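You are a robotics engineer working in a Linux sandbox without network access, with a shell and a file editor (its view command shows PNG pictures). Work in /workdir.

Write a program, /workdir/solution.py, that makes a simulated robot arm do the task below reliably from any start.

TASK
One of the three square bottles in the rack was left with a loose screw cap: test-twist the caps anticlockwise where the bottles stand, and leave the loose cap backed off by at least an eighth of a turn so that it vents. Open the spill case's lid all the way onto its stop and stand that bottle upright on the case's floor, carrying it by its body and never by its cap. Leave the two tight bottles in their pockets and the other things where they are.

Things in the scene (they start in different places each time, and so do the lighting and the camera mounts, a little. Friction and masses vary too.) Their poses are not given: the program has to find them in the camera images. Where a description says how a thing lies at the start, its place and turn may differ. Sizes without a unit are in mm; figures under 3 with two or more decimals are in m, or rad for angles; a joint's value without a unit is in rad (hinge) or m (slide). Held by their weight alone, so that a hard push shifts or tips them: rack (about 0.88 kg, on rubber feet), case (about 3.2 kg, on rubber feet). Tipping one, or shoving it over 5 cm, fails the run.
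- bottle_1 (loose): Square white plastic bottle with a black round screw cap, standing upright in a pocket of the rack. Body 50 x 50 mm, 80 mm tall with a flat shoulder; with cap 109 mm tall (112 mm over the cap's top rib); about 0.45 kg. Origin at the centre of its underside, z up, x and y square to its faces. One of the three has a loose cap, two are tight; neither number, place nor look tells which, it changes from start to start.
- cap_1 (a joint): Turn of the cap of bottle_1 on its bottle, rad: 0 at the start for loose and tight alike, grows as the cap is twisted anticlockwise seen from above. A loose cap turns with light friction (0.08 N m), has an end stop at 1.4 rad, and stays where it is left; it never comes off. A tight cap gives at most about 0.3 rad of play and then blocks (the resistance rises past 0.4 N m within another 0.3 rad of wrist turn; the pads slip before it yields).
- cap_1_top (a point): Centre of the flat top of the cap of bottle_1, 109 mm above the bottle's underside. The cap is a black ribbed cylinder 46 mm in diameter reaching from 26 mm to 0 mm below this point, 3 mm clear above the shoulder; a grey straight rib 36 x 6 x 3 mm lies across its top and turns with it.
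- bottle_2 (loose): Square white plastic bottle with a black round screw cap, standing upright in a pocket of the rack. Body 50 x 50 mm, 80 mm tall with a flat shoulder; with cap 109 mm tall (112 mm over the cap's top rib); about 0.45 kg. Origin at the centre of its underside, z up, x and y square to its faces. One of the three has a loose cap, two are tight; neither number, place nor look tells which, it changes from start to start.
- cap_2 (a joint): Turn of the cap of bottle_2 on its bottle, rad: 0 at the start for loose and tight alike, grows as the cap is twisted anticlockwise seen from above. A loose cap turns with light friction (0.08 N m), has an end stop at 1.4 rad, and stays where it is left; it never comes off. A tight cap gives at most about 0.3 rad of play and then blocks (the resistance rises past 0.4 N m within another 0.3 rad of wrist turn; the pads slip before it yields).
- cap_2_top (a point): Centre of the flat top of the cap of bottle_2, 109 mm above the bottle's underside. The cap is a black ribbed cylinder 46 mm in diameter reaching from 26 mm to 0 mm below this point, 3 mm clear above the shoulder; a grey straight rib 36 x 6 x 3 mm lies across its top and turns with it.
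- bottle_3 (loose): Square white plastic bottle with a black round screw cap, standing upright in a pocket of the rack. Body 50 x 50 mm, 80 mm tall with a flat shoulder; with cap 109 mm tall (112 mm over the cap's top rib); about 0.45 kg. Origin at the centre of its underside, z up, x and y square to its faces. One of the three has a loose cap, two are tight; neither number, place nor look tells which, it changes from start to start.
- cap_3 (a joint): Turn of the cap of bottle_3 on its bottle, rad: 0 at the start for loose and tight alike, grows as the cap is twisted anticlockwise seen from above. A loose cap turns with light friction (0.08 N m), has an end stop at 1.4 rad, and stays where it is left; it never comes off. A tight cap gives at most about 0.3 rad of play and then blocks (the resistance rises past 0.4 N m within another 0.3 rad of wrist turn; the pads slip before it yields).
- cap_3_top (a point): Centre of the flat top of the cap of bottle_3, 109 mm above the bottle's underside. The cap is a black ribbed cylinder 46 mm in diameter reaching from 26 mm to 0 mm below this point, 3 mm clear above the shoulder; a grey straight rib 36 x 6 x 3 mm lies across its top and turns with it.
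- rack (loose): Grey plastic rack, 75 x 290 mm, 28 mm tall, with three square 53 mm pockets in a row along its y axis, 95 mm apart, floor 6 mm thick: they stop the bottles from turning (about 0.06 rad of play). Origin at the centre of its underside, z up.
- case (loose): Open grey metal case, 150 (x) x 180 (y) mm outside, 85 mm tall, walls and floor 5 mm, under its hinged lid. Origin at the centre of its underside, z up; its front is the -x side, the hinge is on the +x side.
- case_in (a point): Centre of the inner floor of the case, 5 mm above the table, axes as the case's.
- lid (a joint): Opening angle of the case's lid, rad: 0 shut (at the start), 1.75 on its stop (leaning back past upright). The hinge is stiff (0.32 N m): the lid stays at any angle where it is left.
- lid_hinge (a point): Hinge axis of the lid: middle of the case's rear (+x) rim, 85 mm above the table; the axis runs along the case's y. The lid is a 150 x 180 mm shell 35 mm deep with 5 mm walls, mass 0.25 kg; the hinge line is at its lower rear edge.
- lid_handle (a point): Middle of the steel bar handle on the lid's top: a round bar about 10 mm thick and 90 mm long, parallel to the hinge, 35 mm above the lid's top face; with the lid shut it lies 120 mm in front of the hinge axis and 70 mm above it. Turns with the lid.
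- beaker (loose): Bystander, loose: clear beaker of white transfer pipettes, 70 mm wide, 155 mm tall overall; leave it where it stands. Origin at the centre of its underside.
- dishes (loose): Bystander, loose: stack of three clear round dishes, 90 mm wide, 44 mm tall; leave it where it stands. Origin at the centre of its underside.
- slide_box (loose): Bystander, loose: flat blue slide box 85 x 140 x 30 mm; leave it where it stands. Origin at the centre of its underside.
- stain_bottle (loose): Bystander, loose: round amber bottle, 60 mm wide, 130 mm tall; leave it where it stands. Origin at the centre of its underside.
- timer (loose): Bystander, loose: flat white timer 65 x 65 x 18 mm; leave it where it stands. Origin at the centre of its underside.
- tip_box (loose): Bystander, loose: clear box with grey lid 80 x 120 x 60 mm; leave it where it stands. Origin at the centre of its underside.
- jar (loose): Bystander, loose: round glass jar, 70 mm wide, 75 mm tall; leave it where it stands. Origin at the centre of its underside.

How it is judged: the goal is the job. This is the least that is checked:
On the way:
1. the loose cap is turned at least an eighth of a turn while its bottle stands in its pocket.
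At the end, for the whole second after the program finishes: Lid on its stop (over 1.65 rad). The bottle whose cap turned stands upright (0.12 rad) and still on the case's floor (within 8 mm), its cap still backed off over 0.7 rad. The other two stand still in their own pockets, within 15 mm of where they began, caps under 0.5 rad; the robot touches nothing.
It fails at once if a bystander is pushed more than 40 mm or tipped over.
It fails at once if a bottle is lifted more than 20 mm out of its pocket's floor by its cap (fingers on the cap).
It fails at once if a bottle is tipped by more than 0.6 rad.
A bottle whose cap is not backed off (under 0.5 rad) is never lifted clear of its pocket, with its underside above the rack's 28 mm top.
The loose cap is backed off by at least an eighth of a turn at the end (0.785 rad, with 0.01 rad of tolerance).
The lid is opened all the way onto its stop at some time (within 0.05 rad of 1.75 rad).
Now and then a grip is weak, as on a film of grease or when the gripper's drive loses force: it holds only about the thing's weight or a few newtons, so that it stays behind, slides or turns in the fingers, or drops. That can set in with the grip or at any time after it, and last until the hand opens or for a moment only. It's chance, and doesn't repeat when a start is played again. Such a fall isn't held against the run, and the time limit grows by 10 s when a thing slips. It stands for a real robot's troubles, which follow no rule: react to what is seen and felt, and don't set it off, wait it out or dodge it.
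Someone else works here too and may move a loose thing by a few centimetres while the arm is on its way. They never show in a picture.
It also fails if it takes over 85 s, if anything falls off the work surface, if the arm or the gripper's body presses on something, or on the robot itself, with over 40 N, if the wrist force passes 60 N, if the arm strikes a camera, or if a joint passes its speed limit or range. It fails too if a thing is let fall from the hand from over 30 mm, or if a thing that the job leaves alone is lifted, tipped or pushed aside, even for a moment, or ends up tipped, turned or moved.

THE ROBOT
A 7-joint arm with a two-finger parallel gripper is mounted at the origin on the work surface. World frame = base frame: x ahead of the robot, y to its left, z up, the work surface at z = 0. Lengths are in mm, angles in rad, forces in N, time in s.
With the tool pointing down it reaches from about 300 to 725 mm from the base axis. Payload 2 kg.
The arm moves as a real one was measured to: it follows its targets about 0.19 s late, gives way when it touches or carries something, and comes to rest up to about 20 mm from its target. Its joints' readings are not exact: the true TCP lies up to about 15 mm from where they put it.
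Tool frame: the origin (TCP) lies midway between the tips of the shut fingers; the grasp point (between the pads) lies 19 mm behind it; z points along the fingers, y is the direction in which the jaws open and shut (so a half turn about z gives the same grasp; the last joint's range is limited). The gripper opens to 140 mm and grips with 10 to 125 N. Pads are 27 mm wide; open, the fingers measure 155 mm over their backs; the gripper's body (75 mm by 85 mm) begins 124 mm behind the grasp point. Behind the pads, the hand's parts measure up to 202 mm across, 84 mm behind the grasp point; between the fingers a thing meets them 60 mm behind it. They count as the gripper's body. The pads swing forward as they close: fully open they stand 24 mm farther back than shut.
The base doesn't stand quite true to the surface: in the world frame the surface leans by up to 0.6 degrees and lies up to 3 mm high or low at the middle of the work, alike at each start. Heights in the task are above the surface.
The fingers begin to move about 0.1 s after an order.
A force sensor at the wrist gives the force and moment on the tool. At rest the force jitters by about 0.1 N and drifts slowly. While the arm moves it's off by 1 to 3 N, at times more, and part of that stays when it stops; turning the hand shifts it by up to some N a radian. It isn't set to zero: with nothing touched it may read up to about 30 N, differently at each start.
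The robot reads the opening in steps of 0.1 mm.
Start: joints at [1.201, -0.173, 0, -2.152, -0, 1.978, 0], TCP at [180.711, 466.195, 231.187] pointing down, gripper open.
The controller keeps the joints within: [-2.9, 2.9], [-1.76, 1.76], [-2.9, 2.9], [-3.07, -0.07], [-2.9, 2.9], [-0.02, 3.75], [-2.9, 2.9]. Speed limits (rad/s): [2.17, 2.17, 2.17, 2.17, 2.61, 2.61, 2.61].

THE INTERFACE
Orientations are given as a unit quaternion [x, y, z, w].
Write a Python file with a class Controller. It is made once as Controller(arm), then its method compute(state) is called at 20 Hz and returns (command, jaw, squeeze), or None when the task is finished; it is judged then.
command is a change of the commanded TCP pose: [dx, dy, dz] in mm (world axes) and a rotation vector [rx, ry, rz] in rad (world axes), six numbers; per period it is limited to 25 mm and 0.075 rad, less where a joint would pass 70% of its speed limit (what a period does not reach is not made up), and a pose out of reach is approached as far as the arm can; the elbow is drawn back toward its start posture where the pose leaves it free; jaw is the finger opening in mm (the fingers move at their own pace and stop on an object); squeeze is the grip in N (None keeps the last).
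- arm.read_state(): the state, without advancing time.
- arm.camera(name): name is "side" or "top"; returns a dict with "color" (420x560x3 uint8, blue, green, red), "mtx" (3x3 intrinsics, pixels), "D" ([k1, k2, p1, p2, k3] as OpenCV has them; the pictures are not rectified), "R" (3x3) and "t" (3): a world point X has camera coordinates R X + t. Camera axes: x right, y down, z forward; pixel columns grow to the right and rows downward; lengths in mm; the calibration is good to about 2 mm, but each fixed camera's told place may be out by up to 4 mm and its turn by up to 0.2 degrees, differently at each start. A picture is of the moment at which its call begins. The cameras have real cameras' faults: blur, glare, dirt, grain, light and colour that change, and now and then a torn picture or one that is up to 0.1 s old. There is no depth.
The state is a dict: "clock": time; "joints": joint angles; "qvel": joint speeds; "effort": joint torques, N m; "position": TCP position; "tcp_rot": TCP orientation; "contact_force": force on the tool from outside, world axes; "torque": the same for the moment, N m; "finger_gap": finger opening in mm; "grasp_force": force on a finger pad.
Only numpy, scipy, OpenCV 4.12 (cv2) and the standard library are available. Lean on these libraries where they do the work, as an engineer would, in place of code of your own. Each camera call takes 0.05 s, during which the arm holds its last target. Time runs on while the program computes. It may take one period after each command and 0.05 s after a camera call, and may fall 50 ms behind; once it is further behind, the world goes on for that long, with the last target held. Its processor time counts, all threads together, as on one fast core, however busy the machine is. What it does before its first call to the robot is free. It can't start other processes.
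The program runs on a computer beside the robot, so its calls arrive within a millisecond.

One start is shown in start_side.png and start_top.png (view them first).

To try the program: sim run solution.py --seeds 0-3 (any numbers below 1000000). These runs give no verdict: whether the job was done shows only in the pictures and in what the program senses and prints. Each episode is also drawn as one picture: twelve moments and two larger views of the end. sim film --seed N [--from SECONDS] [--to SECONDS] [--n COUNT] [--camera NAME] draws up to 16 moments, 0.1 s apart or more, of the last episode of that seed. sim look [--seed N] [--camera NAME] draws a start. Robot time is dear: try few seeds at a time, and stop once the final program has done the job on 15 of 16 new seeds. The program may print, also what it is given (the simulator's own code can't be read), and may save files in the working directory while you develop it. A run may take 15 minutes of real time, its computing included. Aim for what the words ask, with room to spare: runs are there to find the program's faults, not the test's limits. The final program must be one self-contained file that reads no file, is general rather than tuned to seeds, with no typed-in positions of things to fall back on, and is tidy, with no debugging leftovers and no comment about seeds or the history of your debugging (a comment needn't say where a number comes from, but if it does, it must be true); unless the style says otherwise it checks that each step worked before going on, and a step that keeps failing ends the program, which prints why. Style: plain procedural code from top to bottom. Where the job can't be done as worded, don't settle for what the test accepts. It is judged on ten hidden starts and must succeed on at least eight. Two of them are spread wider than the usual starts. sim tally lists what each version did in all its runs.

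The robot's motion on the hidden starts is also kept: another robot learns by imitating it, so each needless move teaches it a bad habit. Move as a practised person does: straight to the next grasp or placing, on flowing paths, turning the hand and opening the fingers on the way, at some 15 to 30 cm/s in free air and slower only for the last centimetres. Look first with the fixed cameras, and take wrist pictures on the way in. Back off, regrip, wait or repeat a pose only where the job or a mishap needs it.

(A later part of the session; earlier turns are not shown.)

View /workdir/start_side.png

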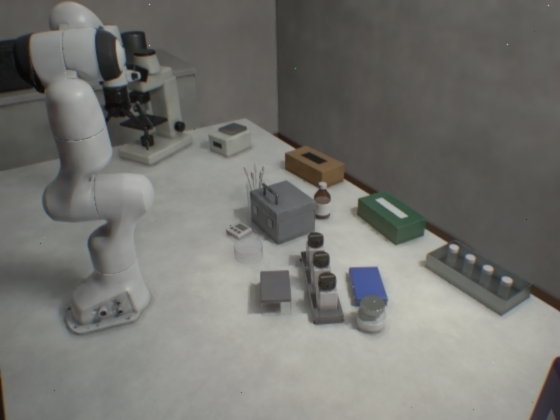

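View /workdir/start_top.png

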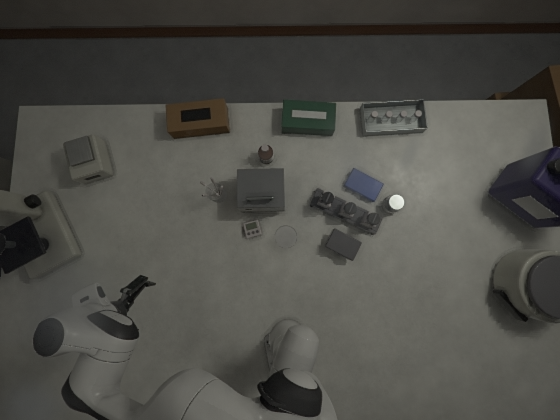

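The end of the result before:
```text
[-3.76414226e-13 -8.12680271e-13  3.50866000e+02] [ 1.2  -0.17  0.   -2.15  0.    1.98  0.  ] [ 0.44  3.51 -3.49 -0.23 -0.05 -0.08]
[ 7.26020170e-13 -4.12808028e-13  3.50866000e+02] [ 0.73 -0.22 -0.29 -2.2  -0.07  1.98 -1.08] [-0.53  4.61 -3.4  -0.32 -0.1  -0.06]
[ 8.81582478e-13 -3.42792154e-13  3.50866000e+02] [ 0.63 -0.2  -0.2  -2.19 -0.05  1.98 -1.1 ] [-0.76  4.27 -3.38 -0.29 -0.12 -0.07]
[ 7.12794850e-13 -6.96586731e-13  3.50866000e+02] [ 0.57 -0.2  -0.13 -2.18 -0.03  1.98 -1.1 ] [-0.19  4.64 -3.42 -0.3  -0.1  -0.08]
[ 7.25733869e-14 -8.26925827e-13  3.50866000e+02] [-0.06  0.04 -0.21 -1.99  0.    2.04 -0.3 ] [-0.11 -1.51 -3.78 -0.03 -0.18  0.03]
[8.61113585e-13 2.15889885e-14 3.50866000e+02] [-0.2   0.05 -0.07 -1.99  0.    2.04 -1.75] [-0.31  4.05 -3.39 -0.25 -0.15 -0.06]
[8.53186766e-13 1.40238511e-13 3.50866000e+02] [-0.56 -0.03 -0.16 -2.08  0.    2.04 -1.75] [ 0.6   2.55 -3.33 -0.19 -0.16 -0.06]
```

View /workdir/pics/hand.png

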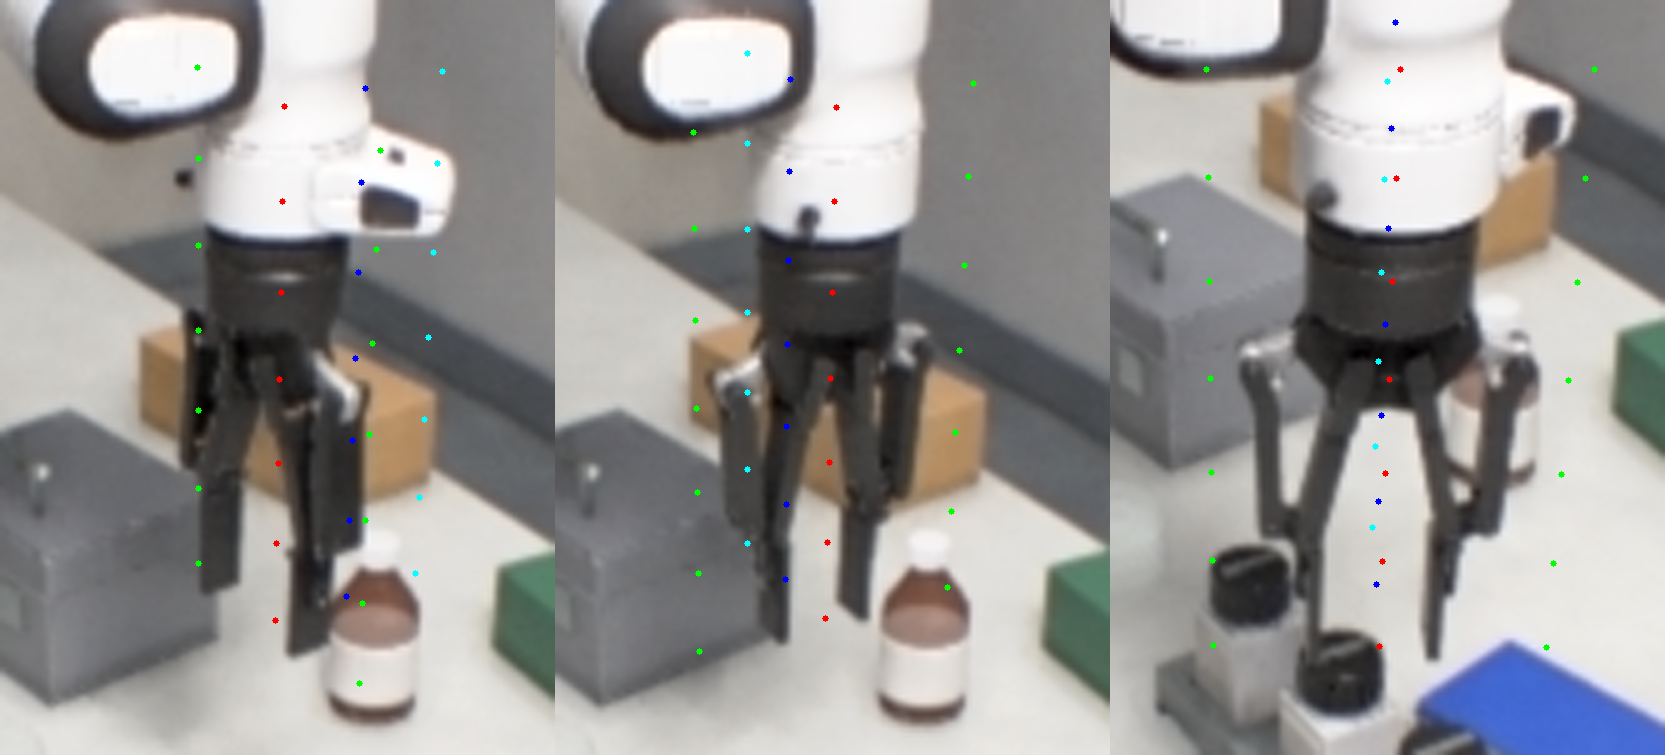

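```bash
cd /workdir; cat > solution.py <<'E'
"""Open the spill case, find the loose cap by feel, vent it and stand its bottle in the case.

The job is the generator do_job(); every yield in it is one control period.
Units are mm, rad, N, N m and s. A thing's pose is (x, y, turn) as the side camera sees it.
A hand pose is (x, y, z, tilt about x, tilt about y, turn); at turn 0 the jaws open along y.
"""
from types import SimpleNamespace

import cv2
import numpy as np
from scipy.spatial.transform import Rotation

cv2.setNumThreads(1)

UP = np.array([0.0, 0.0, 1.0])
QUARTER = np.pi / 2
PERIOD = 0.05
TRIES = 3

POCKETS = (95.0, 0.0, -95.0)
CAP_TOP = 115.0
CAP_WIDTH = 46.0
BODY_WIDTH = 50.0
HINGE = np.array([75.0, 0.0, 85.0])
HANDLE = np.array([-120.0, 0.0, 70.0])
LID_RIM = np.array([-150.0, 0.0, 0.0])
LID_STOP = 1.75

REACH = 750.0
HOVER_Z = CAP_TOP + 22
CAP_GRIP_Z = CAP_TOP - 21
BODY_GRIP_Z = 49.0


class StepFailed(Exception):
    """A step that could not be made to work."""


# ---------------------------------------------------------------- shapes

BLACK, GREY, WHITE = 0, 1, 2


def unit(v):
    return v / np.linalg.norm(v, axis=-1, keepdims=True)


def turn_z(angle):
    return cv2.Rodrigues(np.array([0.0, 0.0, angle]))[0]


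def turn_y(angle):
    return cv2.Rodrigues(np.array([0.0, angle, 0.0]))[0]


def to_world(pose, local):
    return np.asarray(local, float) @ turn_z(pose[2]).T + [pose[0], pose[1], 0.0]


def on_lid(point, angle):
    """Where a point of the lid, given from the hinge, lies in the case's frame."""
    return HINGE + turn_y(angle) @ point


def prism(corners, z0, z1, tone):
    """Upright convex solid: its face planes, and points along its edges with the two faces of each."""
    n = len(corners)
    low, high = np.c_[corners, np.full(n, z0)], np.c_[corners, np.full(n, z1)]
    normals = np.vstack([unit(np.cross(np.roll(low, -1, 0) - low, UP)), -UP, UP])
    offsets = np.r_[(normals[:n] * low).sum(1), -z0, z1]
    points, tangents, faces = [], [], []
    for i in range(n):
        j = (i + 1) % n
        for a, b, other in ((low[i], low[j], n), (high[i], high[j], n + 1), (low[j], high[j], j)):
            count = max(1, round(np.linalg.norm(b - a) / (5 if tone == BLACK else 10)))
            points += [a + (b - a) * (k + 0.5) / count for k in range(count)]
            tangents += [unit(b - a)] * count
            faces += [(i, other)] * count
    return SimpleNamespace(normals=normals, offsets=offsets, points=np.array(points),
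                           tangents=np.array(tangents), faces=np.array(faces), tone=tone)


def box(x, y, size_x, size_y, z0, z1, tone):
    corners = np.array([[-1, -1], [1, -1], [1, 1], [-1, 1]]) * [size_x / 2, size_y / 2]
    return prism(corners + [x, y], z0, z1, tone)


def cylinder(x, y, width, z0, z1, tone):
    a = np.arange(16) * np.pi / 8
    return prism(np.c_[np.cos(a), np.sin(a)] * width / 2 + [x, y], z0, z1, tone)


def moved(solid, rotation, shift):
    normals = solid.normals @ rotation.T
    return SimpleNamespace(normals=normals, offsets=solid.offsets + normals @ shift,
                           points=solid.points @ rotation.T + shift,
                           tangents=solid.tangents @ rotation.T, faces=solid.faces, tone=solid.tone)


CASE_BODY = box(0, 0, 150, 180, 0, 85, GREY)
LID = box(-75, 0, 150, 180, 0, 35, GREY)
RACK_BODY = box(0, 0, 75, 290, 0, 28, GREY)
BOTTLE_IN_RACK = [box(0, 0, BODY_WIDTH, BODY_WIDTH, 28, 86, WHITE), cylinder(0, 0, CAP_WIDTH, 89, CAP_TOP, BLACK)]
FINGER = [box(0, 3.75, 27, 7.5, -70, 0, BLACK), box(0, 7, 27, 14, -70, -37, BLACK)]
FINGER_LINKS = box(0, 17, 29, 36, -110, -70, BLACK)


def case_shape(lid_angle):
    return [CASE_BODY, moved(LID, turn_y(lid_angle), HINGE)]


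def rack_shape(pockets):
    return [RACK_BODY] + [moved(part, np.eye(3), [0, y, 0]) for y in pockets for part in BOTTLE_IN_RACK]


def on_fingers(parts, state):
    """The given parts of both fingers, where the joints' readings put them."""
    gap = state["finger_gap"]
    swung_back = 100 * (1 - np.sqrt(1 - (gap / 200 - 0.05) ** 2))
    hand = Rotation.from_quat(state["tcp_rot"]).as_matrix()
    return [moved(part, side, state["position"] + side @ [0, gap / 2, -swung_back])
            for side in (hand, hand @ turn_z(np.pi)) for part in parts]


# ---------------------------------------------------------------- seeing

def first_hit(solids, eye, points):
    """For rays from the eye through the points: where each meets a solid (1 at the point), and its tone."""
    reach, tone = np.full(len(points), np.inf), np.full(len(points), WHITE)
    for solid in solids:
        slope = solid.normals @ (points - eye).T + 1e-9
        t = (solid.offsets - solid.normals @ eye)[:, None] / slope
        enter, leave = np.where(slope < 0, t, -np.inf).max(0), np.where(slope > 0, t, np.inf).min(0)
        hit = (enter < leave) & (enter < reach)
        reach[hit], tone[hit] = enter[hit], solid.tone
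    return reach, tone


def visible_edges(solids, eye, others=()):
    """Edge points seen from the eye, their tangents, and which side is the brighter (0: either)."""
    points, tangents, creases = [], [], []
    for solid in solids:
        facing = (solid.normals @ eye > solid.offsets)[solid.faces].sum(1)
        seen = (facing == 1) | ((facing == 2) & (solid.tone == GREY))
        points.append(solid.points[seen])
        tangents.append(solid.tangents[seen])
        creases.append(facing[seen] == 2)
    points, tangents, creases = np.vstack(points), np.vstack(tangents), np.concatenate(creases)
    across = np.cross(unit(points - eye), tangents)
    beside = 2.0 * unit(across)
    reach, tone = first_hit([*solids, *others], eye, np.vstack([points, points + beside, points - beside]))
    _, left, right = np.split(tone, 3)
    keep = (reach[:len(points)] > 0.998) & ((left != right) | creases) & (np.linalg.norm(across, axis=1) > 0.35)
    return points[keep], tangents[keep], np.sign(left - right)[keep]


def edges_at(solids, pose, view):
    return visible_edges(solids, turn_z(-pose[2]) @ (view.eye - [pose[0], pose[1], 0.0]))


def make_view(shots):
    """A camera's geometry and its pictures' gradient, evened out for brightness and contrast."""
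    K, D, R, t = (np.asarray(shots[0][key], float) for key in ("mtx", "D", "R", "t"))
    grey = np.mean([cv2.cvtColor(s["color"], cv2.COLOR_BGR2GRAY) for s in shots], axis=0, dtype=np.float32)
    if D.any():
        grey = cv2.undistort(grey, K, D)
    grey = cv2.GaussianBlur(grey, (0, 0), 0.6)
    gx, gy = (cv2.Sobel(grey, cv2.CV_32F, dx, 1 - dx, scale=0.125) for dx in (1, 0))
    level = cv2.sqrt(cv2.blur(gx * gx + gy * gy, (9, 9)) + (0.025 * cv2.blur(grey, (15, 15)) + 0.3) ** 2)
    sharp = cv2.merge([gx / level, gy / level])
    return SimpleNamespace(KR=K @ R, eye=-R.T @ t, sharp=sharp, soft=cv2.GaussianBlur(sharp, (0, 0), 1.5))


def match(view, edges, shifts, soft=False):
    """How well the edges, moved by each of the shifts, lie on the picture's edges."""
    points, tangents, brighter = edges
    a, b = (points - view.eye) @ view.KR.T, (points + tangents - view.eye) @ view.KR.T
    along = unit(b[:, :2] / b[:, 2:] - a[:, :2] / a[:, 2:]).astype(np.float32)
    u, v, w = a.T.astype(np.float32)[:, None, :] + (view.KR @ shifts.T).astype(np.float32)[:, :, None]
    gradient = cv2.remap(view.soft if soft else view.sharp, u / w, v / w, cv2.INTER_LINEAR)
    step = gradient[..., 1] * along[:, 0] - gradient[..., 0] * along[:, 1]
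    return (0.6 * step @ brighter.astype(np.float32) + 0.4 * np.abs(step).sum(1)) / len(points)


def grid(reach, step):
    ticks = np.arange(-reach, reach + step / 2, step)
    return np.stack(np.meshgrid(ticks, ticks, 0.0), -1).reshape(-1, 3)


def search(sights, pose, shifts, turns, coarse=False):
    """Best match and its pose on a grid about a pose; sights are pairs of a view and the thing's edges."""
    scores = np.zeros((len(turns), len(shifts)))
    for view, edges in sights:
        points, tangents, brighter = (e[::max(1, len(e) // 40) if coarse else 1] for e in edges)
        for k, turn in enumerate(turns):
            placed = to_world(pose + [0, 0, turn], points), tangents @ turn_z(pose[2] + turn).T, brighter
            scores[k] += match(view, placed, shifts, coarse)
    k, i = np.unravel_index(scores.argmax(), scores.shape)
    return scores[k, i] / len(sights), pose + [*shifts[i, :2], turns[k]]


def refine(view, edges, pose, reach):
    for span, step in ((reach, 3.0), (3.6, 1.2), (1.2, 0.4)):
        score, pose = search([(view, edges)], pose, grid(span, step), np.arange(-2, 3) * step / 80)
    return score, pose


def find(name, shape, top, side, max_turn):
    """Search the whole work area for a thing, with both cameras."""
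    guesses = []
    for x, y, _ in grid(330, 220):
        for turn in np.arange(0.3 - max_turn, max_turn, 0.6) if x > 0 else ():
            pose = np.array([x + 310, y, turn])
            sights = [(view, edges_at(shape, pose, view)) for view in (top, side)]
            guesses.append(search(sights, pose, grid(108, 12), np.arange(-1.5, 2) * 0.15, coarse=True))
    guesses.sort(key=lambda guess: -guess[0])
    fits = [[refine(view, edges_at(shape, pose, view), pose, 21) for view in (top, side)] for _, pose in guesses[:3]]
    (top_score, top_pose), (side_score, pose) = max(fits, key=lambda fit: fit[0][0] + fit[1][0])
    if top_score + side_score < 1.1:
        raise StepFailed(f"the {name} is not to be seen")
    sight = unit(to_world(pose, [0, 0, CAP_TOP]) - side.eye)
    return SimpleNamespace(name=name, shape=shape, pose=pose, score=side_score, top=(top_score, top_pose),
                           offset=np.r_[pose[:2] - top_pose[:2], 0.0], sight=sight, votes=0.0)


def follow_thing(thing, view):
    """Keep the thing's pose up to date, in case someone has moved it."""
    edges = edges_at(thing.shape, thing.pose, view)
    here, _ = search([(view, edges)], thing.pose, grid(1, 1), [0.0])
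    if here < 0.8 * thing.score:
        _, guess = search([(view, edges)], thing.pose, grid(64, 8), np.arange(-3, 4) * 0.1, coarse=True)
        score, pose = refine(view, edges, guess, 9)
        if score > max(here + 0.15, 0.6 * thing.score):
            thing.pose = pose


def follow_hand(thing, view, state):
    """Update how far the fingers are seen, across the line of sight, from where the joints put them."""
    right = unit(np.cross(thing.sight, UP))
    shifts = grid(22, 1) @ [right, np.cross(right, thing.sight), thing.sight]
    edges = visible_edges(on_fingers(FINGER, state), view.eye, on_fingers([FINGER_LINKS], state))
    thing.votes = 0.8 * thing.votes + match(view, edges, shifts)
    thing.offset = shifts[thing.votes.argmax()] + thing.sight * (thing.offset @ thing.sight)


def side_view(robot):
    state = robot.arm.read_state()
    return make_view([robot.arm.camera("side")]), state


def seen_lid_angle(case, view):
    eye = turn_z(-case.pose[2]) @ (view.eye - [*case.pose[:2], 0.0])
    angles = np.arange(0, LID_STOP + 0.11, 0.05)
    scores = [search([(view, visible_edges(case_shape(a)[1:], eye, [CASE_BODY]))], case.pose, grid(0, 1), [0.0])[0]
              for a in angles]
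    return min(angles[np.argmax(scores)], LID_STOP)


# ---------------------------------------------------------------- moving

def hand_rotation(pose):
    return Rotation.from_euler("zxy", [-pose[5], np.pi + pose[3], pose[4]])


def read_pose(state, near_turn):
    spin, roll, pitch = Rotation.from_matrix(
        Rotation.from_quat(state["tcp_rot"]).as_matrix() * [1, -1, -1]).as_euler("zxy")
    return np.r_[state["position"], roll, pitch, near_turn + (spin - near_turn + np.pi) % (2 * np.pi) - np.pi]


def make_robot(arm):
    state = arm.read_state()
    pose = read_pose(state, 0.0)
    return SimpleNamespace(arm=arm, state=state, pose=pose, goal=pose.copy(), sent=pose.copy(), strokes=[],
                           path=[(state["clock"], pose)], trim=np.zeros(6), jaw=state["finger_gap"], squeeze=20.0)


def tick(robot, free=True):
    """One control period along the path. In free air, what the arm falls short of it is trimmed out."""
    now = robot.arm.read_state()["clock"]
    robot.strokes = [s for s in robot.strokes if s.start + s.time > now + PERIOD]
    point = robot.goal.copy()
    for s in robot.strokes:
        point -= s.change * (1 + np.cos(np.pi * max(0.0, now + PERIOD - s.start) / s.time)) / 2
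    if free:
        due = np.mean([next((p for t, p in robot.path if t <= now - lag), robot.path[-1][1])
                       for lag in (0.14, 0.19, 0.19, 0.24, 0.29)], axis=0)
        limit = np.repeat([20.0, 0.05], 3)
        robot.trim = np.clip(robot.trim + 0.18 * (due - read_pose(robot.arm.read_state(), due[5])), -limit, limit)
    robot.path = [(now, point)] + robot.path[:10]
    change = point + robot.trim - robot.sent
    change /= max(1.0, np.linalg.norm(change[:3]) / 24.5, np.linalg.norm(change[3:]) / 0.073)
    spin = (hand_rotation(robot.sent + change) * hand_rotation(robot.sent).inv()).as_rotvec()
    robot.sent = robot.sent + change
    yield np.r_[change[:3], spin], robot.jaw, robot.squeeze
    robot.state = robot.arm.read_state()
    robot.pose = read_pose(robot.state, robot.pose[5])


def wait(robot, seconds, free=True):
    for _ in range(round(seconds / PERIOD)):
        yield from tick(robot, free)


def stroke(robot, change, time=None, delay=0.0):
    """Add a smooth stroke to the path and return how long it takes. Strokes that overlap blend."""
    change = np.r_[change, np.zeros(6 - len(change))]
    time = time or 0.3 + max(np.linalg.norm(change[:3]) / 230, np.linalg.norm(change[3:]) / 0.95)
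    robot.strokes.append(SimpleNamespace(change=change, start=robot.arm.read_state()["clock"] + delay, time=time))
    robot.goal = robot.goal + change
    return time


def time_left(robot):
    return max((s.start + s.time - robot.state["clock"] for s in robot.strokes), default=0.0)


def halt(robot):
    """Drop the rest of the path and stay where the hand is."""
    robot.strokes, robot.goal = [], robot.pose.copy()
    robot.path = [(robot.state["clock"], robot.pose)]


def aim(thing, point, turn):
    """The upright hand pose that brings the fingertips to a point of a thing."""
    return np.r_[to_world(thing.pose, point) - thing.offset, 0.0, 0.0, thing.pose[2] + turn]


def force(robot):
    return np.asarray(robot.state["contact_force"])


def reach_down(robot, thing, point, turn, clear_z, jaw):
    """Rise to clear_z, cross over and come down on a point in one sweep, watching the thing and the fingers.

    Returns whether the hand got there without meeting anything.
    """
    target = aim(thing, point, turn)
    over_z = target[2] + clear_z - point[2]
    rise = max(0.0, over_z - robot.goal[2])
    delay = max(0.6 * stroke(robot, rise * UP) if rise > 3 else 0.0, time_left(robot) - 0.25)
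    opening_at = robot.state["clock"] + delay + 0.3
    delay += stroke(robot, np.r_[target[:2], over_z, target[3:]] - robot.goal, delay=delay)
    descent = 0.4 + (over_z - target[2]) / 130
    stroke(robot, target - robot.goal, descent, delay - 0.2)
    unloaded, looked_at = force(robot), 0.0
    while robot.strokes:
        yield from tick(robot)
        now = robot.state["clock"]
        if now > opening_at:
            robot.jaw = jaw
        if time_left(robot) > descent:
            unloaded = force(robot)
        elif force(robot)[2] - unloaded[2] > 8:
            halt(robot)
            return False
        if now > looked_at + 0.14 and np.linalg.norm(robot.pose[:2] - target[:2]) < 130 and robot.pose[2] > target[2] + 25:
            looked_at = now
            view, state = side_view(robot)
            follow_thing(thing, view)
            follow_hand(thing, view, state)
            target = aim(thing, point, turn)
            stroke(robot, target - robot.goal)
    yield from settle(robot)
    return True


def settle(robot):
    for _ in range(14):
        if not robot.strokes and np.abs((robot.goal - robot.pose) / [1.2, 1.2, 2, 0.02, 0.02, 0.03]).max() < 1:
            return
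        yield from tick(robot)


def close_on(robot, width, squeeze):
    """Close the fingers and return whether they hold something of the given width."""
    robot.squeeze = squeeze
    while robot.jaw > width - 4:
        robot.jaw -= 2.0
        yield from tick(robot, free=False)
    robot.jaw = max(0.0, width - 12)
    yield from wait(robot, 0.3, free=False)
    return holding(robot, width)


def holding(robot, width):
    return abs(robot.state["finger_gap"] - width) < 3.5 and robot.state["grasp_force"] > 1


def let_go(robot, jaw):
    robot.jaw = jaw
    for _ in range(12):
        yield from tick(robot, free=False)
        if robot.state["finger_gap"] > jaw - 6:
            return
    raise StepFailed("the fingers do not open")


# ---------------------------------------------------------------- the lid

def pull_lid(robot, case, angle):
    """Swing the lid by its handle: onto the stop if that is within reach, else far enough to be pushed."""
    in_reach = np.linalg.norm(to_world(case.pose, on_lid(HANDLE, LID_STOP))[:2]) < REACH
    end = LID_STOP + 0.15 if in_reach else 1.15
    tips = on_lid(HANDLE, angle) - 19 * UP
    if not (yield from reach_down(robot, case, tips, QUARTER, tips[2] + 55, 44)):
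        return
    unloaded = force(robot)
    yield from close_on(robot, 10, 20)
    speed = 0.0
    while angle < end and holding(robot, 10):
        outward = unit(on_lid(HANDLE, angle - 0.2 * speed) - HINGE)
        load = turn_z(-case.pose[2]) @ (force(robot) - unloaded)
        if angle > LID_STOP - 0.1 and load @ np.cross(outward, [0, 1, 0]) > 6.5:
            halt(robot)
            break
        speed = min(speed + 0.15, 1.1, max(0.17, 3.5 * (min(end, LID_STOP) - angle)))
        give = 0.12 * outward * (load @ outward)
        step = on_lid(HANDLE, angle + speed * PERIOD) - on_lid(HANDLE, angle) + give
        robot.goal[:3] += turn_z(case.pose[2]) @ step
        angle += speed * PERIOD
        yield from tick(robot, free=False)
    yield from let_go(robot, 22)


def push_lid(robot, case, angle):
    """Push the raised lid onto its stop with the back of the shut fingers."""
    ahead = turn_z(case.pose[2])[:, 0]
    start = on_lid(LID_RIM, angle) - [26, 0, 20]
    if not (yield from reach_down(robot, case, start, QUARTER, 255, 0)):
        return
    unloaded = force(robot)
    stroke(robot, aim(case, on_lid(LID_RIM, LID_STOP) - [22, 0, 20], QUARTER) - robot.goal, 1.0)
    yield from wait(robot, 0.7)
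    for _ in range(28):
        robot.goal[:3] += 1.2 * ahead
        yield from tick(robot, free=False)
        if not robot.strokes and (unloaded - force(robot)) @ ahead > 6.5:
            halt(robot)
            break
    stroke(robot, -25 * ahead)
    yield from wait(robot, 0.15, free=False)


def open_lid(robot, case):
    angle = 0.0
    for _ in range(TRIES + 2):
        yield from (pull_lid if angle < 0.9 else push_lid)(robot, case, angle)
        angle = seen_lid_angle(case, side_view(robot)[0])
        case.shape = case_shape(angle)
        print(f"{robot.state['clock']:.1f} s: lid at {angle:.2f} rad")
        if angle > LID_STOP - 0.075:
            return
    raise StepFailed("the lid does not open onto its stop")


# ---------------------------------------------------------------- the caps

def twist(robot, limit):
    """Turn the held cap by up to limit; return the turn at which it blocked, or None if it did not."""
    way, start = np.sign(limit), robot.pose[5]
    torques, speed = [robot.state["torque"][2]], 0.0
    while way * (robot.pose[5] - start) < abs(limit):
        speed = min(speed + 0.2, 0.9)
        robot.goal[5] += way * speed * PERIOD
        yield from tick(robot, free=False)
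        torques.append(robot.state["torque"][2])
        if way * (torques[0] - torques[-1]) > 0.3:
            robot.goal[5] = robot.pose[5] - way * 0.03
            return way * (robot.pose[5] - start)
    return None


def vent_loose_cap(robot, rack):
    clear_z = HOVER_Z
    for pocket in POCKETS:
        yield from reach_down(robot, rack, [0, pocket, CAP_GRIP_Z], 0.05, clear_z, 72)
        yield from close_on(robot, CAP_WIDTH, 25)
        turned = yield from twist(robot, 1.8)
        print(f"{robot.state['clock']:.1f} s: cap turned {turned}")
        yield from let_go(robot, 72)
        if turned and turned > 1.3:
            return pocket
    raise StepFailed("no cap is loose")


# ---------------------------------------------------------------- the bottle

def move_bottle(robot, rack, case, pocket):
    stroke(robot, aim(rack, [0, pocket, BODY_GRIP_Z], QUARTER) - robot.goal, 0.7)
    yield from wait(robot, 0.7)
    yield from settle(robot)
    yield from close_on(robot, BODY_WIDTH, 60)
    stroke(robot, 135 * UP, 1.1)
    yield from wait(robot, 0.7)
    yield from reach_down(robot, case, [-8, 0, BODY_GRIP_Z + 10], QUARTER, BODY_GRIP_Z + 115, robot.jaw)
    loaded = force(robot)
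    for _ in range(25):
        robot.goal[2] -= 1.2
        yield from tick(robot, free=False)
        if force(robot)[2] - loaded[2] > 5:
            break
    halt(robot)
    yield from let_go(robot, 70)
    stroke(robot, 100 * UP)
    yield from wait(robot, 1.0)


# ---------------------------------------------------------------- the job

def do_job(robot):
    top, side = (make_view([robot.arm.camera(name) for _ in range(2)]) for name in ("top", "side"))
    robot.case = case = find("case", case_shape(0.0), top, side, 0.6)
    robot.rack = rack = find("rack", rack_shape(POCKETS), top, side, 1.2)
    yield from open_lid(robot, case)
    stroke(robot, (262 - robot.goal[2]) * UP)
    yield from wait(robot, 0.4)
    t = aim(rack, [0, 95, 262], 0.05)
    yield from wait(robot, 0.6 * stroke(robot, t - robot.goal))
    pocket = yield from vent_loose_cap(robot, rack)
    yield from move_bottle(robot, rack, case, pocket)


class Controller:
    def __init__(self, arm):
        self.robot = make_robot(arm)
        self.job = do_job(self.robot)

    def compute(self, state):
        try:
            return next(self.job, None)
        except StepFailed as why:
            print("Stopped:", why)
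            return None
E
cat > dev/logger.py <<'E'

import pickle as _pk, time as _tm, copy as _cp
_Base = Controller
class _Arm:
    def __init__(s, arm): s.arm=arm; s.pics=[]
    def read_state(s): return s.arm.read_state()
    def camera(s,n):
        st=s.arm.read_state(); c=s.arm.camera(n); s.pics.append((n,st,c)); return c
class Controller(_Base):
    def __init__(s, arm):
        s.a=_Arm(arm); s.log=[]; _Base.__init__(s,s.a)
    def compute(s, st):
        try: r=_Base.compute(s,st)
        except Exception:
            import traceback; print(traceback.format_exc()); r=None
        g=s.job; names=[]; loc={}
        while g is not None and getattr(g,'gi_frame',None) is not None:
            names.append(g.gi_code.co_name)
            if not loc: loc=dict(g.gi_frame.f_locals)
            g=g.gi_yieldfrom
        if loc:
            rb=loc['robot']
            s.log.append(dict(st=st,cmd=r,names=names[1:-1],pose=rb.pose.copy(),point=rb.path[0][1].copy(),trim=rb.trim.copy(),
              things={k:(loc[k].pose.copy(),loc[k].offset.copy()) for k in('case','rack') if k in loc}))
        if r is None or st['clock']>80:
            s.a.camera('side'); s.a.camera('top')
            n='/workdir/data/r_%d.pkl'%_tm.time_ns(); _pk.dump((s.log,s.a.pics),open(n,'wb')); print('LOG',n); return None
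        return r
E
cat > dev/run.sh <<'E'
cd /workdir; cat solution.py $2 dev/logger.py > dev/logged.py
sim run dev/logged.py --seeds $1 > data/out.txt
python3 - <<'P'
import re,os
t=open('data/out.txt').read()
for blk in re.split(r'(?m)^(?=seed \d+:)',t):
    m=re.match(r'seed (\d+):',blk); f=re.search(r'LOG (\S+)',blk)
    if m and f: os.rename(f.group(1),'data/r%s.pkl'%m.group(1))
P
grep -v -E "LOG|printed:" data/out.txt | sed 's/peaks (.*): //'
E
cat > dev/show.py <<'E'
import pickle,sys,numpy as np
np.set_printoptions(precision=1,suppress=True,linewidth=220,floatmode='fixed')
log,pics=pickle.load(open(f'/workdir/data/r{sys.argv[1]}.pkl','rb'))
a,b,k=float(sys.argv[2]),float(sys.argv[3]),int(sys.argv[4])
for l in [l for l in log if a<=l['st']['clock']<=b][::k]:
    st=l['st'];p=l['pose']
    print('%.2f'%st['clock'],'/'.join(n[:7] for n in l['names'][-2:]),p[:3],'%.2f'%p[5],'e',(l['point']-p)*[1,1,1,100,100,100],'F',st['contact_force'],'T',st['torque']*100,'%.0f %.1f %.1f'%(l['cmd'][1],st['finger_gap'],st['grasp_force']))
E
cat > dev/tv.py <<'E'
import sys,pickle,time; sys.path.insert(0,'.')
from solution import *
np.set_printoptions(precision=2,suppress=True,linewidth=200)
for s in range(24):
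    d=pickle.load(open(f'data/s{s}.pkl','rb'))
    views=[make_view(d[c][:2]) for c in ('top','side')]
    o=''
    for nm,S,mt in (('case',case_shape(0),0.6),('rack',rack_shape(POCKETS),1.2)):
        t=time.process_time(); f=find(nm,S,*views,mt); t=time.process_time()-t
        o+=f"{nm} {f.pose} {f.top[0]:.2f} {f.score:.2f} {f.pose-f.top[1]} t {t:.2f} | "
    print(s,o)
E
OMP_NUM_THREADS=1 python3 dev/tv.py
```

```text
0 case [534.6  116.     0.08] 0.44 0.98 [-8.   -7.2  -0.01] t 0.11 | rack [ 545.2  -202.6    -0.17] 1.07 1.23 [-6.2  -4.8   0.01] t 0.25 | 
1 case [609.2  114.8    0.03] 0.72 0.81 [ -2.   -18.2   -0.01] t 0.12 | rack [480.8  -73.2    0.09] 1.14 1.20 [  0.4  -13.8    0.01] t 0.25 | 
2 case [539.8  283.8    0.11] 0.52 0.87 [-5.4   4.8  -0.03] t 0.11 | rack [ 539.4  -176.4     0.19] 1.16 1.16 [-2.    5.6   0.01] t 0.25 | 
3 case [435.8   26.4   -0.38] 0.64 0.56 [-11.2  -15.4   -0.01] t 0.11 | rack [ 526.8  -170.8     0.47] 0.94 0.71 [-3.4  -1.6  -0.01] t 0.24 | 
4 case [562.8  148.8   -0.04] 0.88 0.83 [-7.4 -4.6  0. ] t 0.11 | rack [ 529.   -133.2    -0.12] 0.99 1.20 [-1.2   0.    0.01] t 0.25 | 
5 case [551.4  220.4   -0.04] 0.74 0.80 [-1.2   1.2  -0.01] t 0.11 | rack [576.6  -41.8    0.46] 1.15 0.98 [ 1.4   2.2  -0.01] t 0.24 | 
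6 case [557.8  305.6   -0.02] 1.02 1.04 [1.8 0.8 0. ] t 0.10 | rack [ 530.6 -165.2   -0.3] 1.07 1.21 [ 3.    4.4  -0.01] t 0.23 | 
7 case [427.6  280.6    0.06] 0.74 0.88 [-5.8   3.2  -0.03] t 0.11 | rack [481.8  -94.6   -0.25] 1.05 1.19 [-3.8   3.4   0.01] t 0.26 | 
8 case [485.6  278.2   -0.17] 1.26 1.01 [ -6.4  -13.6   -0.01] t 0.13 | rack [ 557.2  -129.     -0.05] 1.09 1.30 [-4. -7.  0.] t 0.52 | 
9 case [515.6 125.8   0.1] 0.88 1.00 [-12.8    0.8   -0.02] t 0.11 | rack [ 579.6  -217.2     0.23] 1.15 1.07 [-9.8  1.   0. ] t 0.23 | 
10 case [502.2  200.8   -0.09] 0.71 0.97 [-9.    4.2  -0.01] t 0.10 | rack [ 588.2 -169.6   -0.4] 1.07 1.21 [-0.4  6.   0. ] t 0.24 | 
11 case [432.4  270.    -0.02] 1.09 0.92 [ 1.8   2.6  -0.01] t 0.11 | rack [ 434.2  -285.     -0.68] 1.12 1.34 [ 6.    4.8  -0.01] t 0.24 | 
12 case [504.4  329.4   -0.11] 0.43 0.86 [10.2 11.4  0. ] t 0.10 | rack [ 597.2  -225.     -0.33] 1.12 1.18 [-5.6   1.8   0.01] t 0.23 | 
13 case [538.4 226.6  -0. ] 0.65 1.02 [-9.4  -3.8  -0.02] t 0.11 | rack [ 484.8 -183.2   -0.1] 1.23 1.24 [-6.  -0.4  0. ] t 0.25 | 
14 case [608.8  165.8    0.17] 0.86 0.60 [ -3.4  -12.8   -0.02] t 0.13 | rack [ 552.2  -159.6     0.17] 0.93 1.07 [-2.   -6.   -0.01] t 0.26 | 
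15 case [491.6  289.    -0.08] 0.69 0.86 [ -8.6  -11.8   -0.03] t 0.12 | rack [538.  -27.2  -0.1] 1.02 1.22 [-3.8 -7.2  0. ] t 0.29 | 
16 case [593.2  201.2    0.11] 0.80 0.96 [ 0. -3.  0.] t 0.12 | rack [ 442.4  -255.8     0.01] 1.04 1.31 [4.  3.4 0. ] t 0.26 | 
17 case [482.6 184.2  -0.1] 0.87 0.97 [ 3.4 -5.2  0. ] t 0.10 | rack [ 565.4  -184.2    -0.46] 1.19 1.22 [ 3.4  -4.4  -0.01] t 0.25 | 
18 case [551.6  313.6    0.14] 0.97 1.00 [1.2 8.4 0. ] t 0.10 | rack [ 596.6 -225.    -0.5] 1.06 1.20 [2.8 5.  0. ] t 0.23 | 
19 case [466.4  175.6    0.01] 1.04 1.02 [ 0.2  -7.6   0.02] t 0.12 | rack [ 559.4  -145.6    -0.38] 1.17 1.30 [-0.8 -2.6  0. ] t 0.27 | 
20 case [419.2  214.2    0.03] 0.73 0.98 [-2.8 -8.4  0. ] t 0.11 | rack [ 456.8  -167.4    -0.38] 1.09 1.39 [-1.  -0.4  0. ] t 0.29 | 
21 case [551.8  177.    -0.01] 0.74 0.90 [-12.8   10.8   -0.05] t 0.13 | rack [ 534.4 -222.4   -0.1] 1.16 0.97 [-9.4  -9.8  -0.01] t 0.61 | 
22 case [507.   146.4    0.13] 0.57 0.93 [-7.6  20.   -0.01] t 0.13 | rack [ 539.2 -194.    -0.2] 1.24 1.04 [-0.6  1.8  0. ] t 0.25 | 
23 case [560.4  175.6    0.13] 0.78 0.93 [-13.2   -6.4   -0.01] t 0.12 | rack [ 601.8  -208.8    -0.29] 0.92 1.06 [-7.4 -1.4  0. ] t 0.23 |
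```

```bash
cd /workdir; cat > dev/tv2.py <<'E'
import sys,pickle,time; sys.path.insert(0,'.')
import solution as S
from solution import *
np.set_printoptions(precision=2,suppress=True,linewidth=200)
src=open('solution.py').read()
truth={3:(500,130)}
V={s:[make_view(pickle.load(open(f'data/s{s}.pkl','rb'))[c][:2]) for c in ('top','side')] for s in range(24)}
T={(s,n):find(n,sh,*V[s],mt) for s in V for n,sh,mt in (('case',case_shape(0),0.6),('rack',rack_shape(POCKETS),1.2))}
T[3,'case'].pose[:2]=(500,130)
for ws,wa,wc in ((.6,.4,.4),(1,0,0),(.85,.15,.5),(1,0,.5)):
  exec(src[src.index('def match('):src.index('def grid(')].replace('(0.6 * step @ brighter.astype(np.float32) + 0.4 * np.abs(step).sum(1))',f'({ws}*step@brighter+np.abs(step)@np.where(brighter==0,{wc},{wa}))'),S.__dict__)
  for n,shape,mt in (('case',case_shape(0),0.6),('rack',rack_shape(POCKETS),1.2)):
    out=[];o2=[]
    for s in V:
        g=[]
        top,side=V[s]
        if n=='case':
            top=SimpleNamespace(**vars(top)); top.eye=top.eye+T[s,'rack'].offset
        for x, y, _ in grid(330, 220):
          for turn in np.arange(0.3 - mt, mt, 0.6) if x > 0 else ():
            pose = np.array([x + 310, y, turn])
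            sights = [(view, edges_at(shape, pose, view)) for view in (top,side)]
            g.append(search(sights, pose, grid(108, 12), np.arange(-1.5, 2) * 0.15, coarse=True))
        ok=lambda p:np.linalg.norm(p[:2]-T[s,n].pose[:2])<25
        out.append(max([a for a,p in g if ok(p)]+[0])/max(a for a,p in g if not ok(p)))
        if n=='case':
            f=[search([(v, edges_at(shape, p, v)) for v in (top,side)],p,grid(12,2),np.arange(-3,4)*.03) for a,p in g]
            o2.append(max([a for a,p in f if ok(p)]+[0])/max(a for a,p in f if not ok(p)))
    print(ws,wa,wc,n,np.sort(out)[:6],np.argsort(out)[:3],np.sort(o2)[:6])
E
OMP_NUM_THREADS=1 python3 dev/tv2.py
python3 - <<'E'
import pickle,cv2,numpy as np
for s in range(24):
    d=pickle.load(open(f'/workdir/data/s{s}.pkl','rb'))
    for c in ('top','side'):
        a=np.array([cv2.blur(cv2.cvtColor(k['color'],6),(3,3)) for k in d[c]]).astype(float);m=np.median(a,0)
        e=[np.percentile(np.abs(x-m),99.5) for x in a]
        if max(e)>2.5*np.median(e): print(s,c,np.round(e))
d=pickle.load(open(f'/workdir/data/s3.pkl','rb'));e=pickle.load(open(f'/workdir/data/s14.pkl','rb'))
cv2.imwrite('/workdir/pics/x.png',np.vstack([np.hstack([cv2.normalize(k['color'],None,0,255,32) for k in x['side'][:3]]) for x in (d,e)]))
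E
```

View /workdir/pics/x.png

```text
0.6 0.4 0.4 case [0.   0.89 1.   1.03 1.05 1.06] [ 3  2 14] [0.5  1.   1.21 1.22 1.33 1.33]
0.6 0.4 0.4 rack [1.24 1.35 1.4  1.4  1.4  1.49] [5 2 3] []
1 0 0 case [0.7  0.76 0.87 0.87 0.88 1.  ] [14  2 21] [0.82 0.84 1.03 1.05 1.1  1.13]
1 0 0 rack [1.34 1.48 1.54 1.55 1.56 1.58] [ 5  2 17] []
0.85 0.15 0.5 case [0.   0.9  0.94 1.02 1.05 1.08] [ 3  2 14] [0.49 1.06 1.06 1.17 1.29 1.35]
0.85 0.15 0.5 rack [1.32 1.45 1.47 1.5  1.5  1.57] [ 5  2 17] []
1 0 0.5 case [0.89 0.89 0.99 1.05 1.07 1.08] [14  2 21] [0.96 1.07 1.15 1.19 1.28 1.35]
1 0 0.5 rack [1.36 1.49 1.51 1.57 1.59 1.62] [ 5  2 17] []
```

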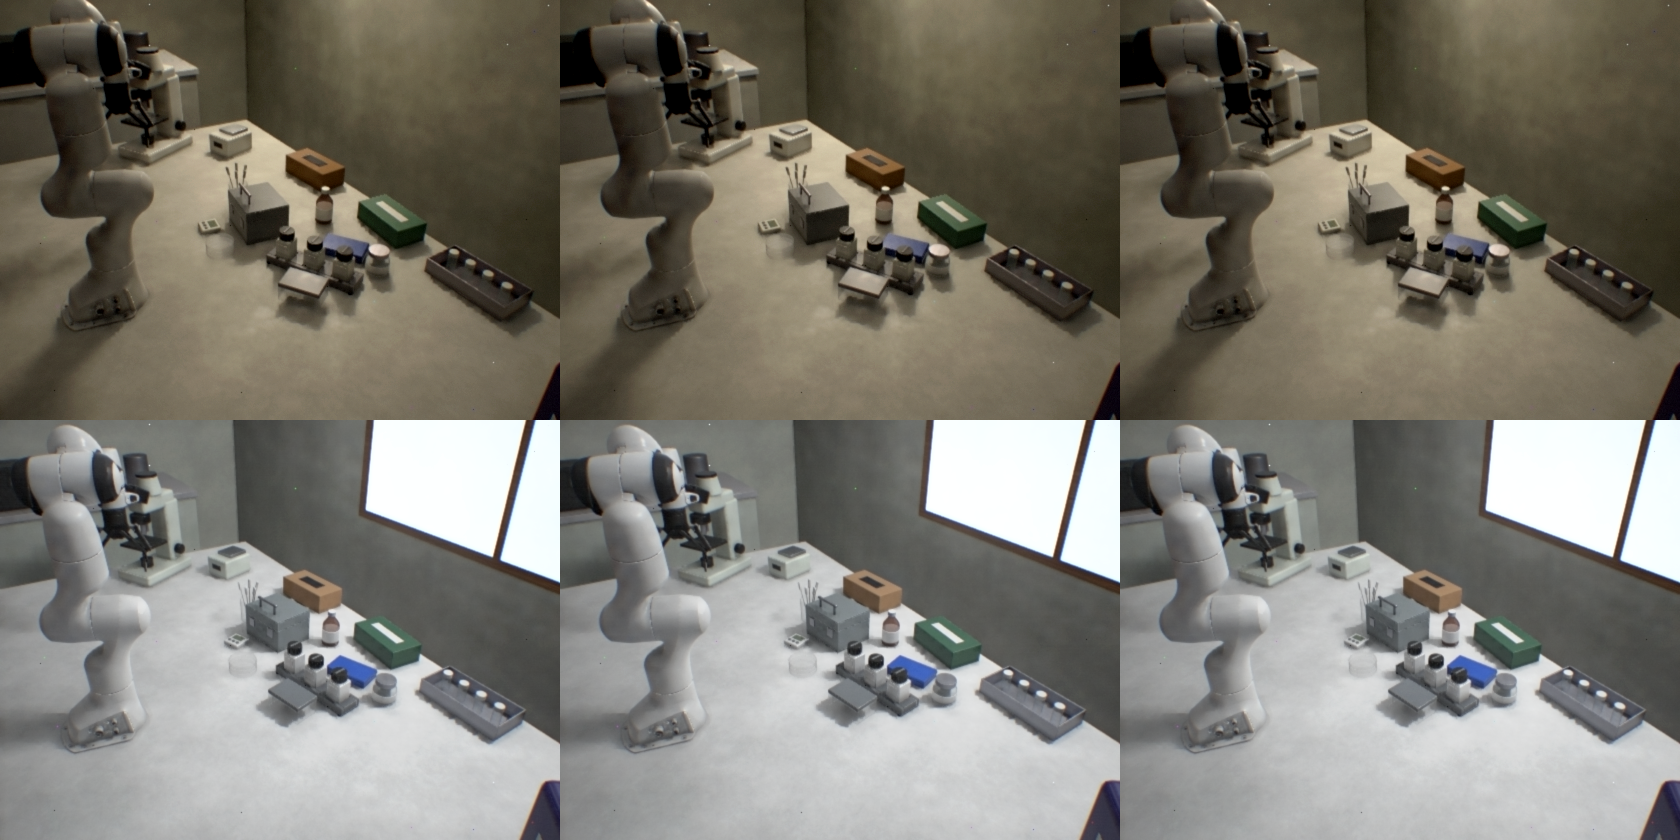

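```bash
cd /workdir; cat > dev/t3.py <<'E'
import sys,pickle,time; sys.path.insert(0,'.')
from solution import *
np.set_printoptions(precision=2,suppress=True,linewidth=200)
shape=case_shape(0)
for s in (3,2,14):
  d=pickle.load(open(f'data/s{s}.pkl','rb'))
  V=[make_view(d[c][:2]) for c in ('top','side')]
  g=[]
  for x, y, _ in grid(330, 220):
    for turn in (-.3,.3) if x > 0 else ():
        pose = np.array([x + 310, y, turn])
        sights = [(view, edges_at(shape, pose, view)) for view in V]
        g.append(search(sights, pose, grid(108, 12), np.arange(-1.5, 2) * 0.15, coarse=True)+([len(e[0]) for v,e in sights],))
  for a in sorted(g,key=lambda a:-a[0])[:5]: print(s,a,[refine(v,edges_at(shape,a[1],v),a[1],21) for v in V])
  print(find('c',shape,*V,0.6).pose)
E
OMP_NUM_THREADS=1 python3 dev/t3.py
```

```text
3 (np.float64(0.4041410833597183), array([444.  ,  38.  ,  -0.38]), [111, 171]) [(np.float64(0.6388112306594849), array([447.  ,  41.8 ,  -0.38])), (np.float64(0.5639639496803284), array([435.8 ,  26.4 ,  -0.38]))]
3 (np.float64(0.3713747560977936), array([444.  ,  62.  ,   0.08]), [120, 168]) [(np.float64(0.7086108922958374), array([423.8 ,  59.8 ,   0.02])), (np.float64(0.285812109708786), array([444.  ,  55.6 ,   0.07]))]
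3 (np.float64(0.313146248459816), array([432.  , -38.  ,  -0.08]), [148, 169]) [(np.float64(0.5187538266181946), array([419.2 , -35.4 ,  -0.07])), (np.float64(0.4515930712223053), array([423.8 , -42.8 ,  -0.15]))]
3 (np.float64(0.27762652933597565), array([432.  , -50.  ,   0.22]), [96, 168]) [(np.float64(0.46619951725006104), array([430.  , -44.8 ,   0.28])), (np.float64(0.34939271211624146), array([408.6 , -47.2 ,   0.11]))]
3 (np.float64(0.26927776634693146), array([ 456.  , -234.  ,   -0.38]), [134, 169]) [(np.float64(0.3796439468860626), array([ 455.4 , -213.  ,   -0.43])), (np.float64(0.3340808153152466), array([ 442.2 , -258.2 ,   -0.42]))]
[435.8   26.4   -0.38]
2 (np.float64(0.440215602517128), array([516.  , 194.  ,   0.22]), [120, 168]) [(np.float64(0.7777199149131775), array([517.6 , 191.4 ,   0.13])), (np.float64(0.38849303126335144), array([514.4 , 201.2 ,   0.22]))]
2 (np.float64(0.407822921872139), array([544.  , 282.  ,   0.08]), [141, 168]) [(np.float64(0.5237454771995544), array([545.2 , 279.  ,   0.15])), (np.float64(0.8737502098083496), array([539.8 , 283.8 ,   0.11]))]
2 (np.float64(0.37106718122959137), array([532.  , 282.  ,  -0.08]), [143, 169]) [(np.float64(0.4382975697517395), array([538.2 , 282.6 ,   0.04])), (np.float64(0.7464559078216553), array([538.8 , 281.2 ,   0.04]))]
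2 (np.float64(0.3660595566034317), array([516.  , 306.  ,  -0.38]), [96, 181]) [(np.float64(0.36748233437538147), array([518.2 , 307.2 ,  -0.46])), (np.float64(0.8942262530326843), array([508.6 , 292.  ,  -0.38]))]
2 (np.float64(0.3613519072532654), array([516.  , 194.  ,  -0.08]), [66, 171]) [(np.float64(0.5332885384559631), array([520.8 , 193.2 ,   0.04])), (np.float64(0.4384787380695343), array([508.2 , 219.8 ,  -0.03]))]
[539.8  283.8    0.11]
14 (np.float64(0.3312831223011017), array([528.  , 194.  ,  -0.52]), [111, 171]) [(np.float64(0.3823147118091583), array([521.  , 219.8 ,  -0.64])), (np.float64(0.6606345772743225), array([532.2 , 189.2 ,  -0.48]))]
14 (np.float64(0.31046290695667267), array([604.  , 170.  ,   0.08]), [102, 168]) [(np.float64(0.8560794591903687), array([612.2 , 178.6 ,   0.19])), (np.float64(0.595456600189209), array([608.8 , 165.8 ,   0.17]))]
14 (np.float64(0.3029600754380226), array([528.  , 206.  ,   0.08]), [120, 168]) [(np.float64(0.3750765323638916), array([535.8, 212.8,   0.1])), (np.float64(0.2776365280151367), array([533.2 , 194.  ,   0.18]))]
14 (np.float64(0.2889779433608055), array([568.  , 182.  ,  -0.52]), [133, 169]) [(np.float64(0.34092918038368225), array([574.4 , 174.6 ,  -0.52])), (np.float64(0.5686764121055603), array([572.8 , 169.8 ,  -0.48]))]
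14 (np.float64(0.26327720284461975), array([ 456.  , -194.  ,    0.38]), [96, 168]) [(np.float64(0.46256956458091736), array([ 453.  , -194.4 ,    0.38])), (np.float64(0.3078818917274475), array([ 449.8 , -219.8 ,    0.32]))]
[608.8  165.8    0.17]
```

```bash
cd /workdir; cat > dev/tv2.py <<'E'
import sys,pickle,time; sys.path.insert(0,'.')
import solution as S
from solution import *
np.set_printoptions(precision=2,suppress=True,linewidth=200)
src=open('solution.py').read()
D={s:pickle.load(open(f'data/s{s}.pkl','rb')) for s in range(24)}
V={s:[make_view(D[s][c][:2]) for c in ('top','side')] for s in range(24)}
T={(s,n):find(n,sh,*V[s],mt) for s in V for n,sh,mt in (('case',case_shape(0),0.6),('rack',rack_shape(POCKETS),1.2))}
T[3,'case'].pose[:2]=(500,130)
shape=[box(0,0,150,180,0,120,GREY)]
for sat,fl,sg,ws,wa,wc in ((0,.025,1.5,.85,.15,.5),(1,.025,1.2,.85,.15,.5),(1,.012,1.2,.85,.15,.5),(1,.012,1.2,.6,.4,.6),(1,.012,1.2,1,0,.5),(4,.025,1.2,.8,.2,.6),(4,.04,1.2,.8,.2,.6)):
  exec(src[src.index('def make_view('):src.index('def grid(')].replace('(0.6 * step @ brighter.astype(np.float32) + 0.4 * np.abs(step).sum(1)) / len(points)',f'({ws}*step@brighter+np.abs(step)@np.where(brighter==0,{wc},{wa}))/np.where(brighter==0,{wc},1).sum()').replace('cv2.sqrt(',f'cv2.sqrt({sat}*(gx*gx+gy*gy)+').replace('0.025',str(fl)).replace('1.5))',f'{sg}))'),S.__dict__)
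  out=[];o2=[];dd=[];sc=[]
  t=time.process_time()
  for s in V:
        g=[]
        top,side=[S.make_view(D[s][c][:2]) for c in ('top','side')]
        top.eye=top.eye+T[s,'rack'].offset
        for x, y, _ in grid(385, 110):
          if x>0:
            pose = np.array([x + 310, y, 0])
            sights = [(view, edges_at(shape, pose, view)) for view in (top,side)]
            g.append(search(sights, pose, grid(50, 10), np.arange(-3, 4) * 0.16, coarse=True))
        ok=lambda p:np.linalg.norm(p[:2]-T[s,'case'].pose[:2])<25
        out.append(max([a for a,p in g if ok(p)]+[0])/max(a for a,p in g if not ok(p)))
        g.sort(key=lambda a:-a[0])
        f=[search([(v, edges_at(shape, p, v)) for v in (top,side)],p,grid(12,2),np.arange(-3,4)*.03) for a,p in g[:8]]
        o2.append(max([a for a,p in f if ok(p)]+[0])/max(a for a,p in f if not ok(p)))
        b=max(f,key=lambda a:a[0]);dd.append(np.linalg.norm(b[1]-T[s,'case'].pose));sc.append(b[0])
  print(sat,fl,sg,ws,wa,wc,np.sort(out)[:5],np.argsort(out)[:3],np.sort(o2)[:5],np.sort(dd)[-3:],np.sort(sc)[[0,12]],round((time.process_time()-t)/24,2))
E
OMP_NUM_THREADS=1 python3 dev/tv2.py
```

```text
0 0.025 1.5 0.85 0.15 0.5 [1.08 1.19 1.22 1.27 1.31] [ 2 21  3] [1.5  1.53 1.62 1.64 1.65] [5.25 5.65 6.93] [0.77 1.09] 0.2
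1 0.025 1.2 0.85 0.15 0.5 [0.   1.08 1.1  1.15 1.17] [10  2 21] [0.93 1.3  1.32 1.43 1.44] [ 7.6   9.06 42.4 ] [0.4  0.61] 0.2
1 0.012 1.2 0.85 0.15 0.5 [0.   1.07 1.07 1.1  1.11] [10 21  2] [0.9  1.28 1.29 1.38 1.39] [ 7.6   9.06 45.09] [0.42 0.62] 0.2
1 0.012 1.2 0.6 0.4 0.6 [0.   1.05 1.08 1.1  1.13] [10  2  3] [0.93 1.31 1.33 1.38 1.42] [ 6.93  7.6  45.09] [0.43 0.64] 0.21
1 0.012 1.2 1 0 0.5 [0.   1.06 1.07 1.08 1.12] [10 14 21] [0.88 1.21 1.31 1.33 1.36] [ 7.6   9.06 42.4 ] [0.39 0.61] 0.21
4 0.025 1.2 0.8 0.2 0.6 [0.   1.06 1.09 1.1  1.1 ] [10  3  2] [0.9  1.21 1.28 1.32 1.34] [ 7.6   9.06 42.4 ] [0.26 0.36] 0.2
4 0.04 1.2 0.8 0.2 0.6 [0.   1.09 1.09 1.12 1.13] [10  3  2] [0.91 1.24 1.29 1.37 1.39] [ 7.6   9.06 42.4 ] [0.26 0.35] 0.2
```

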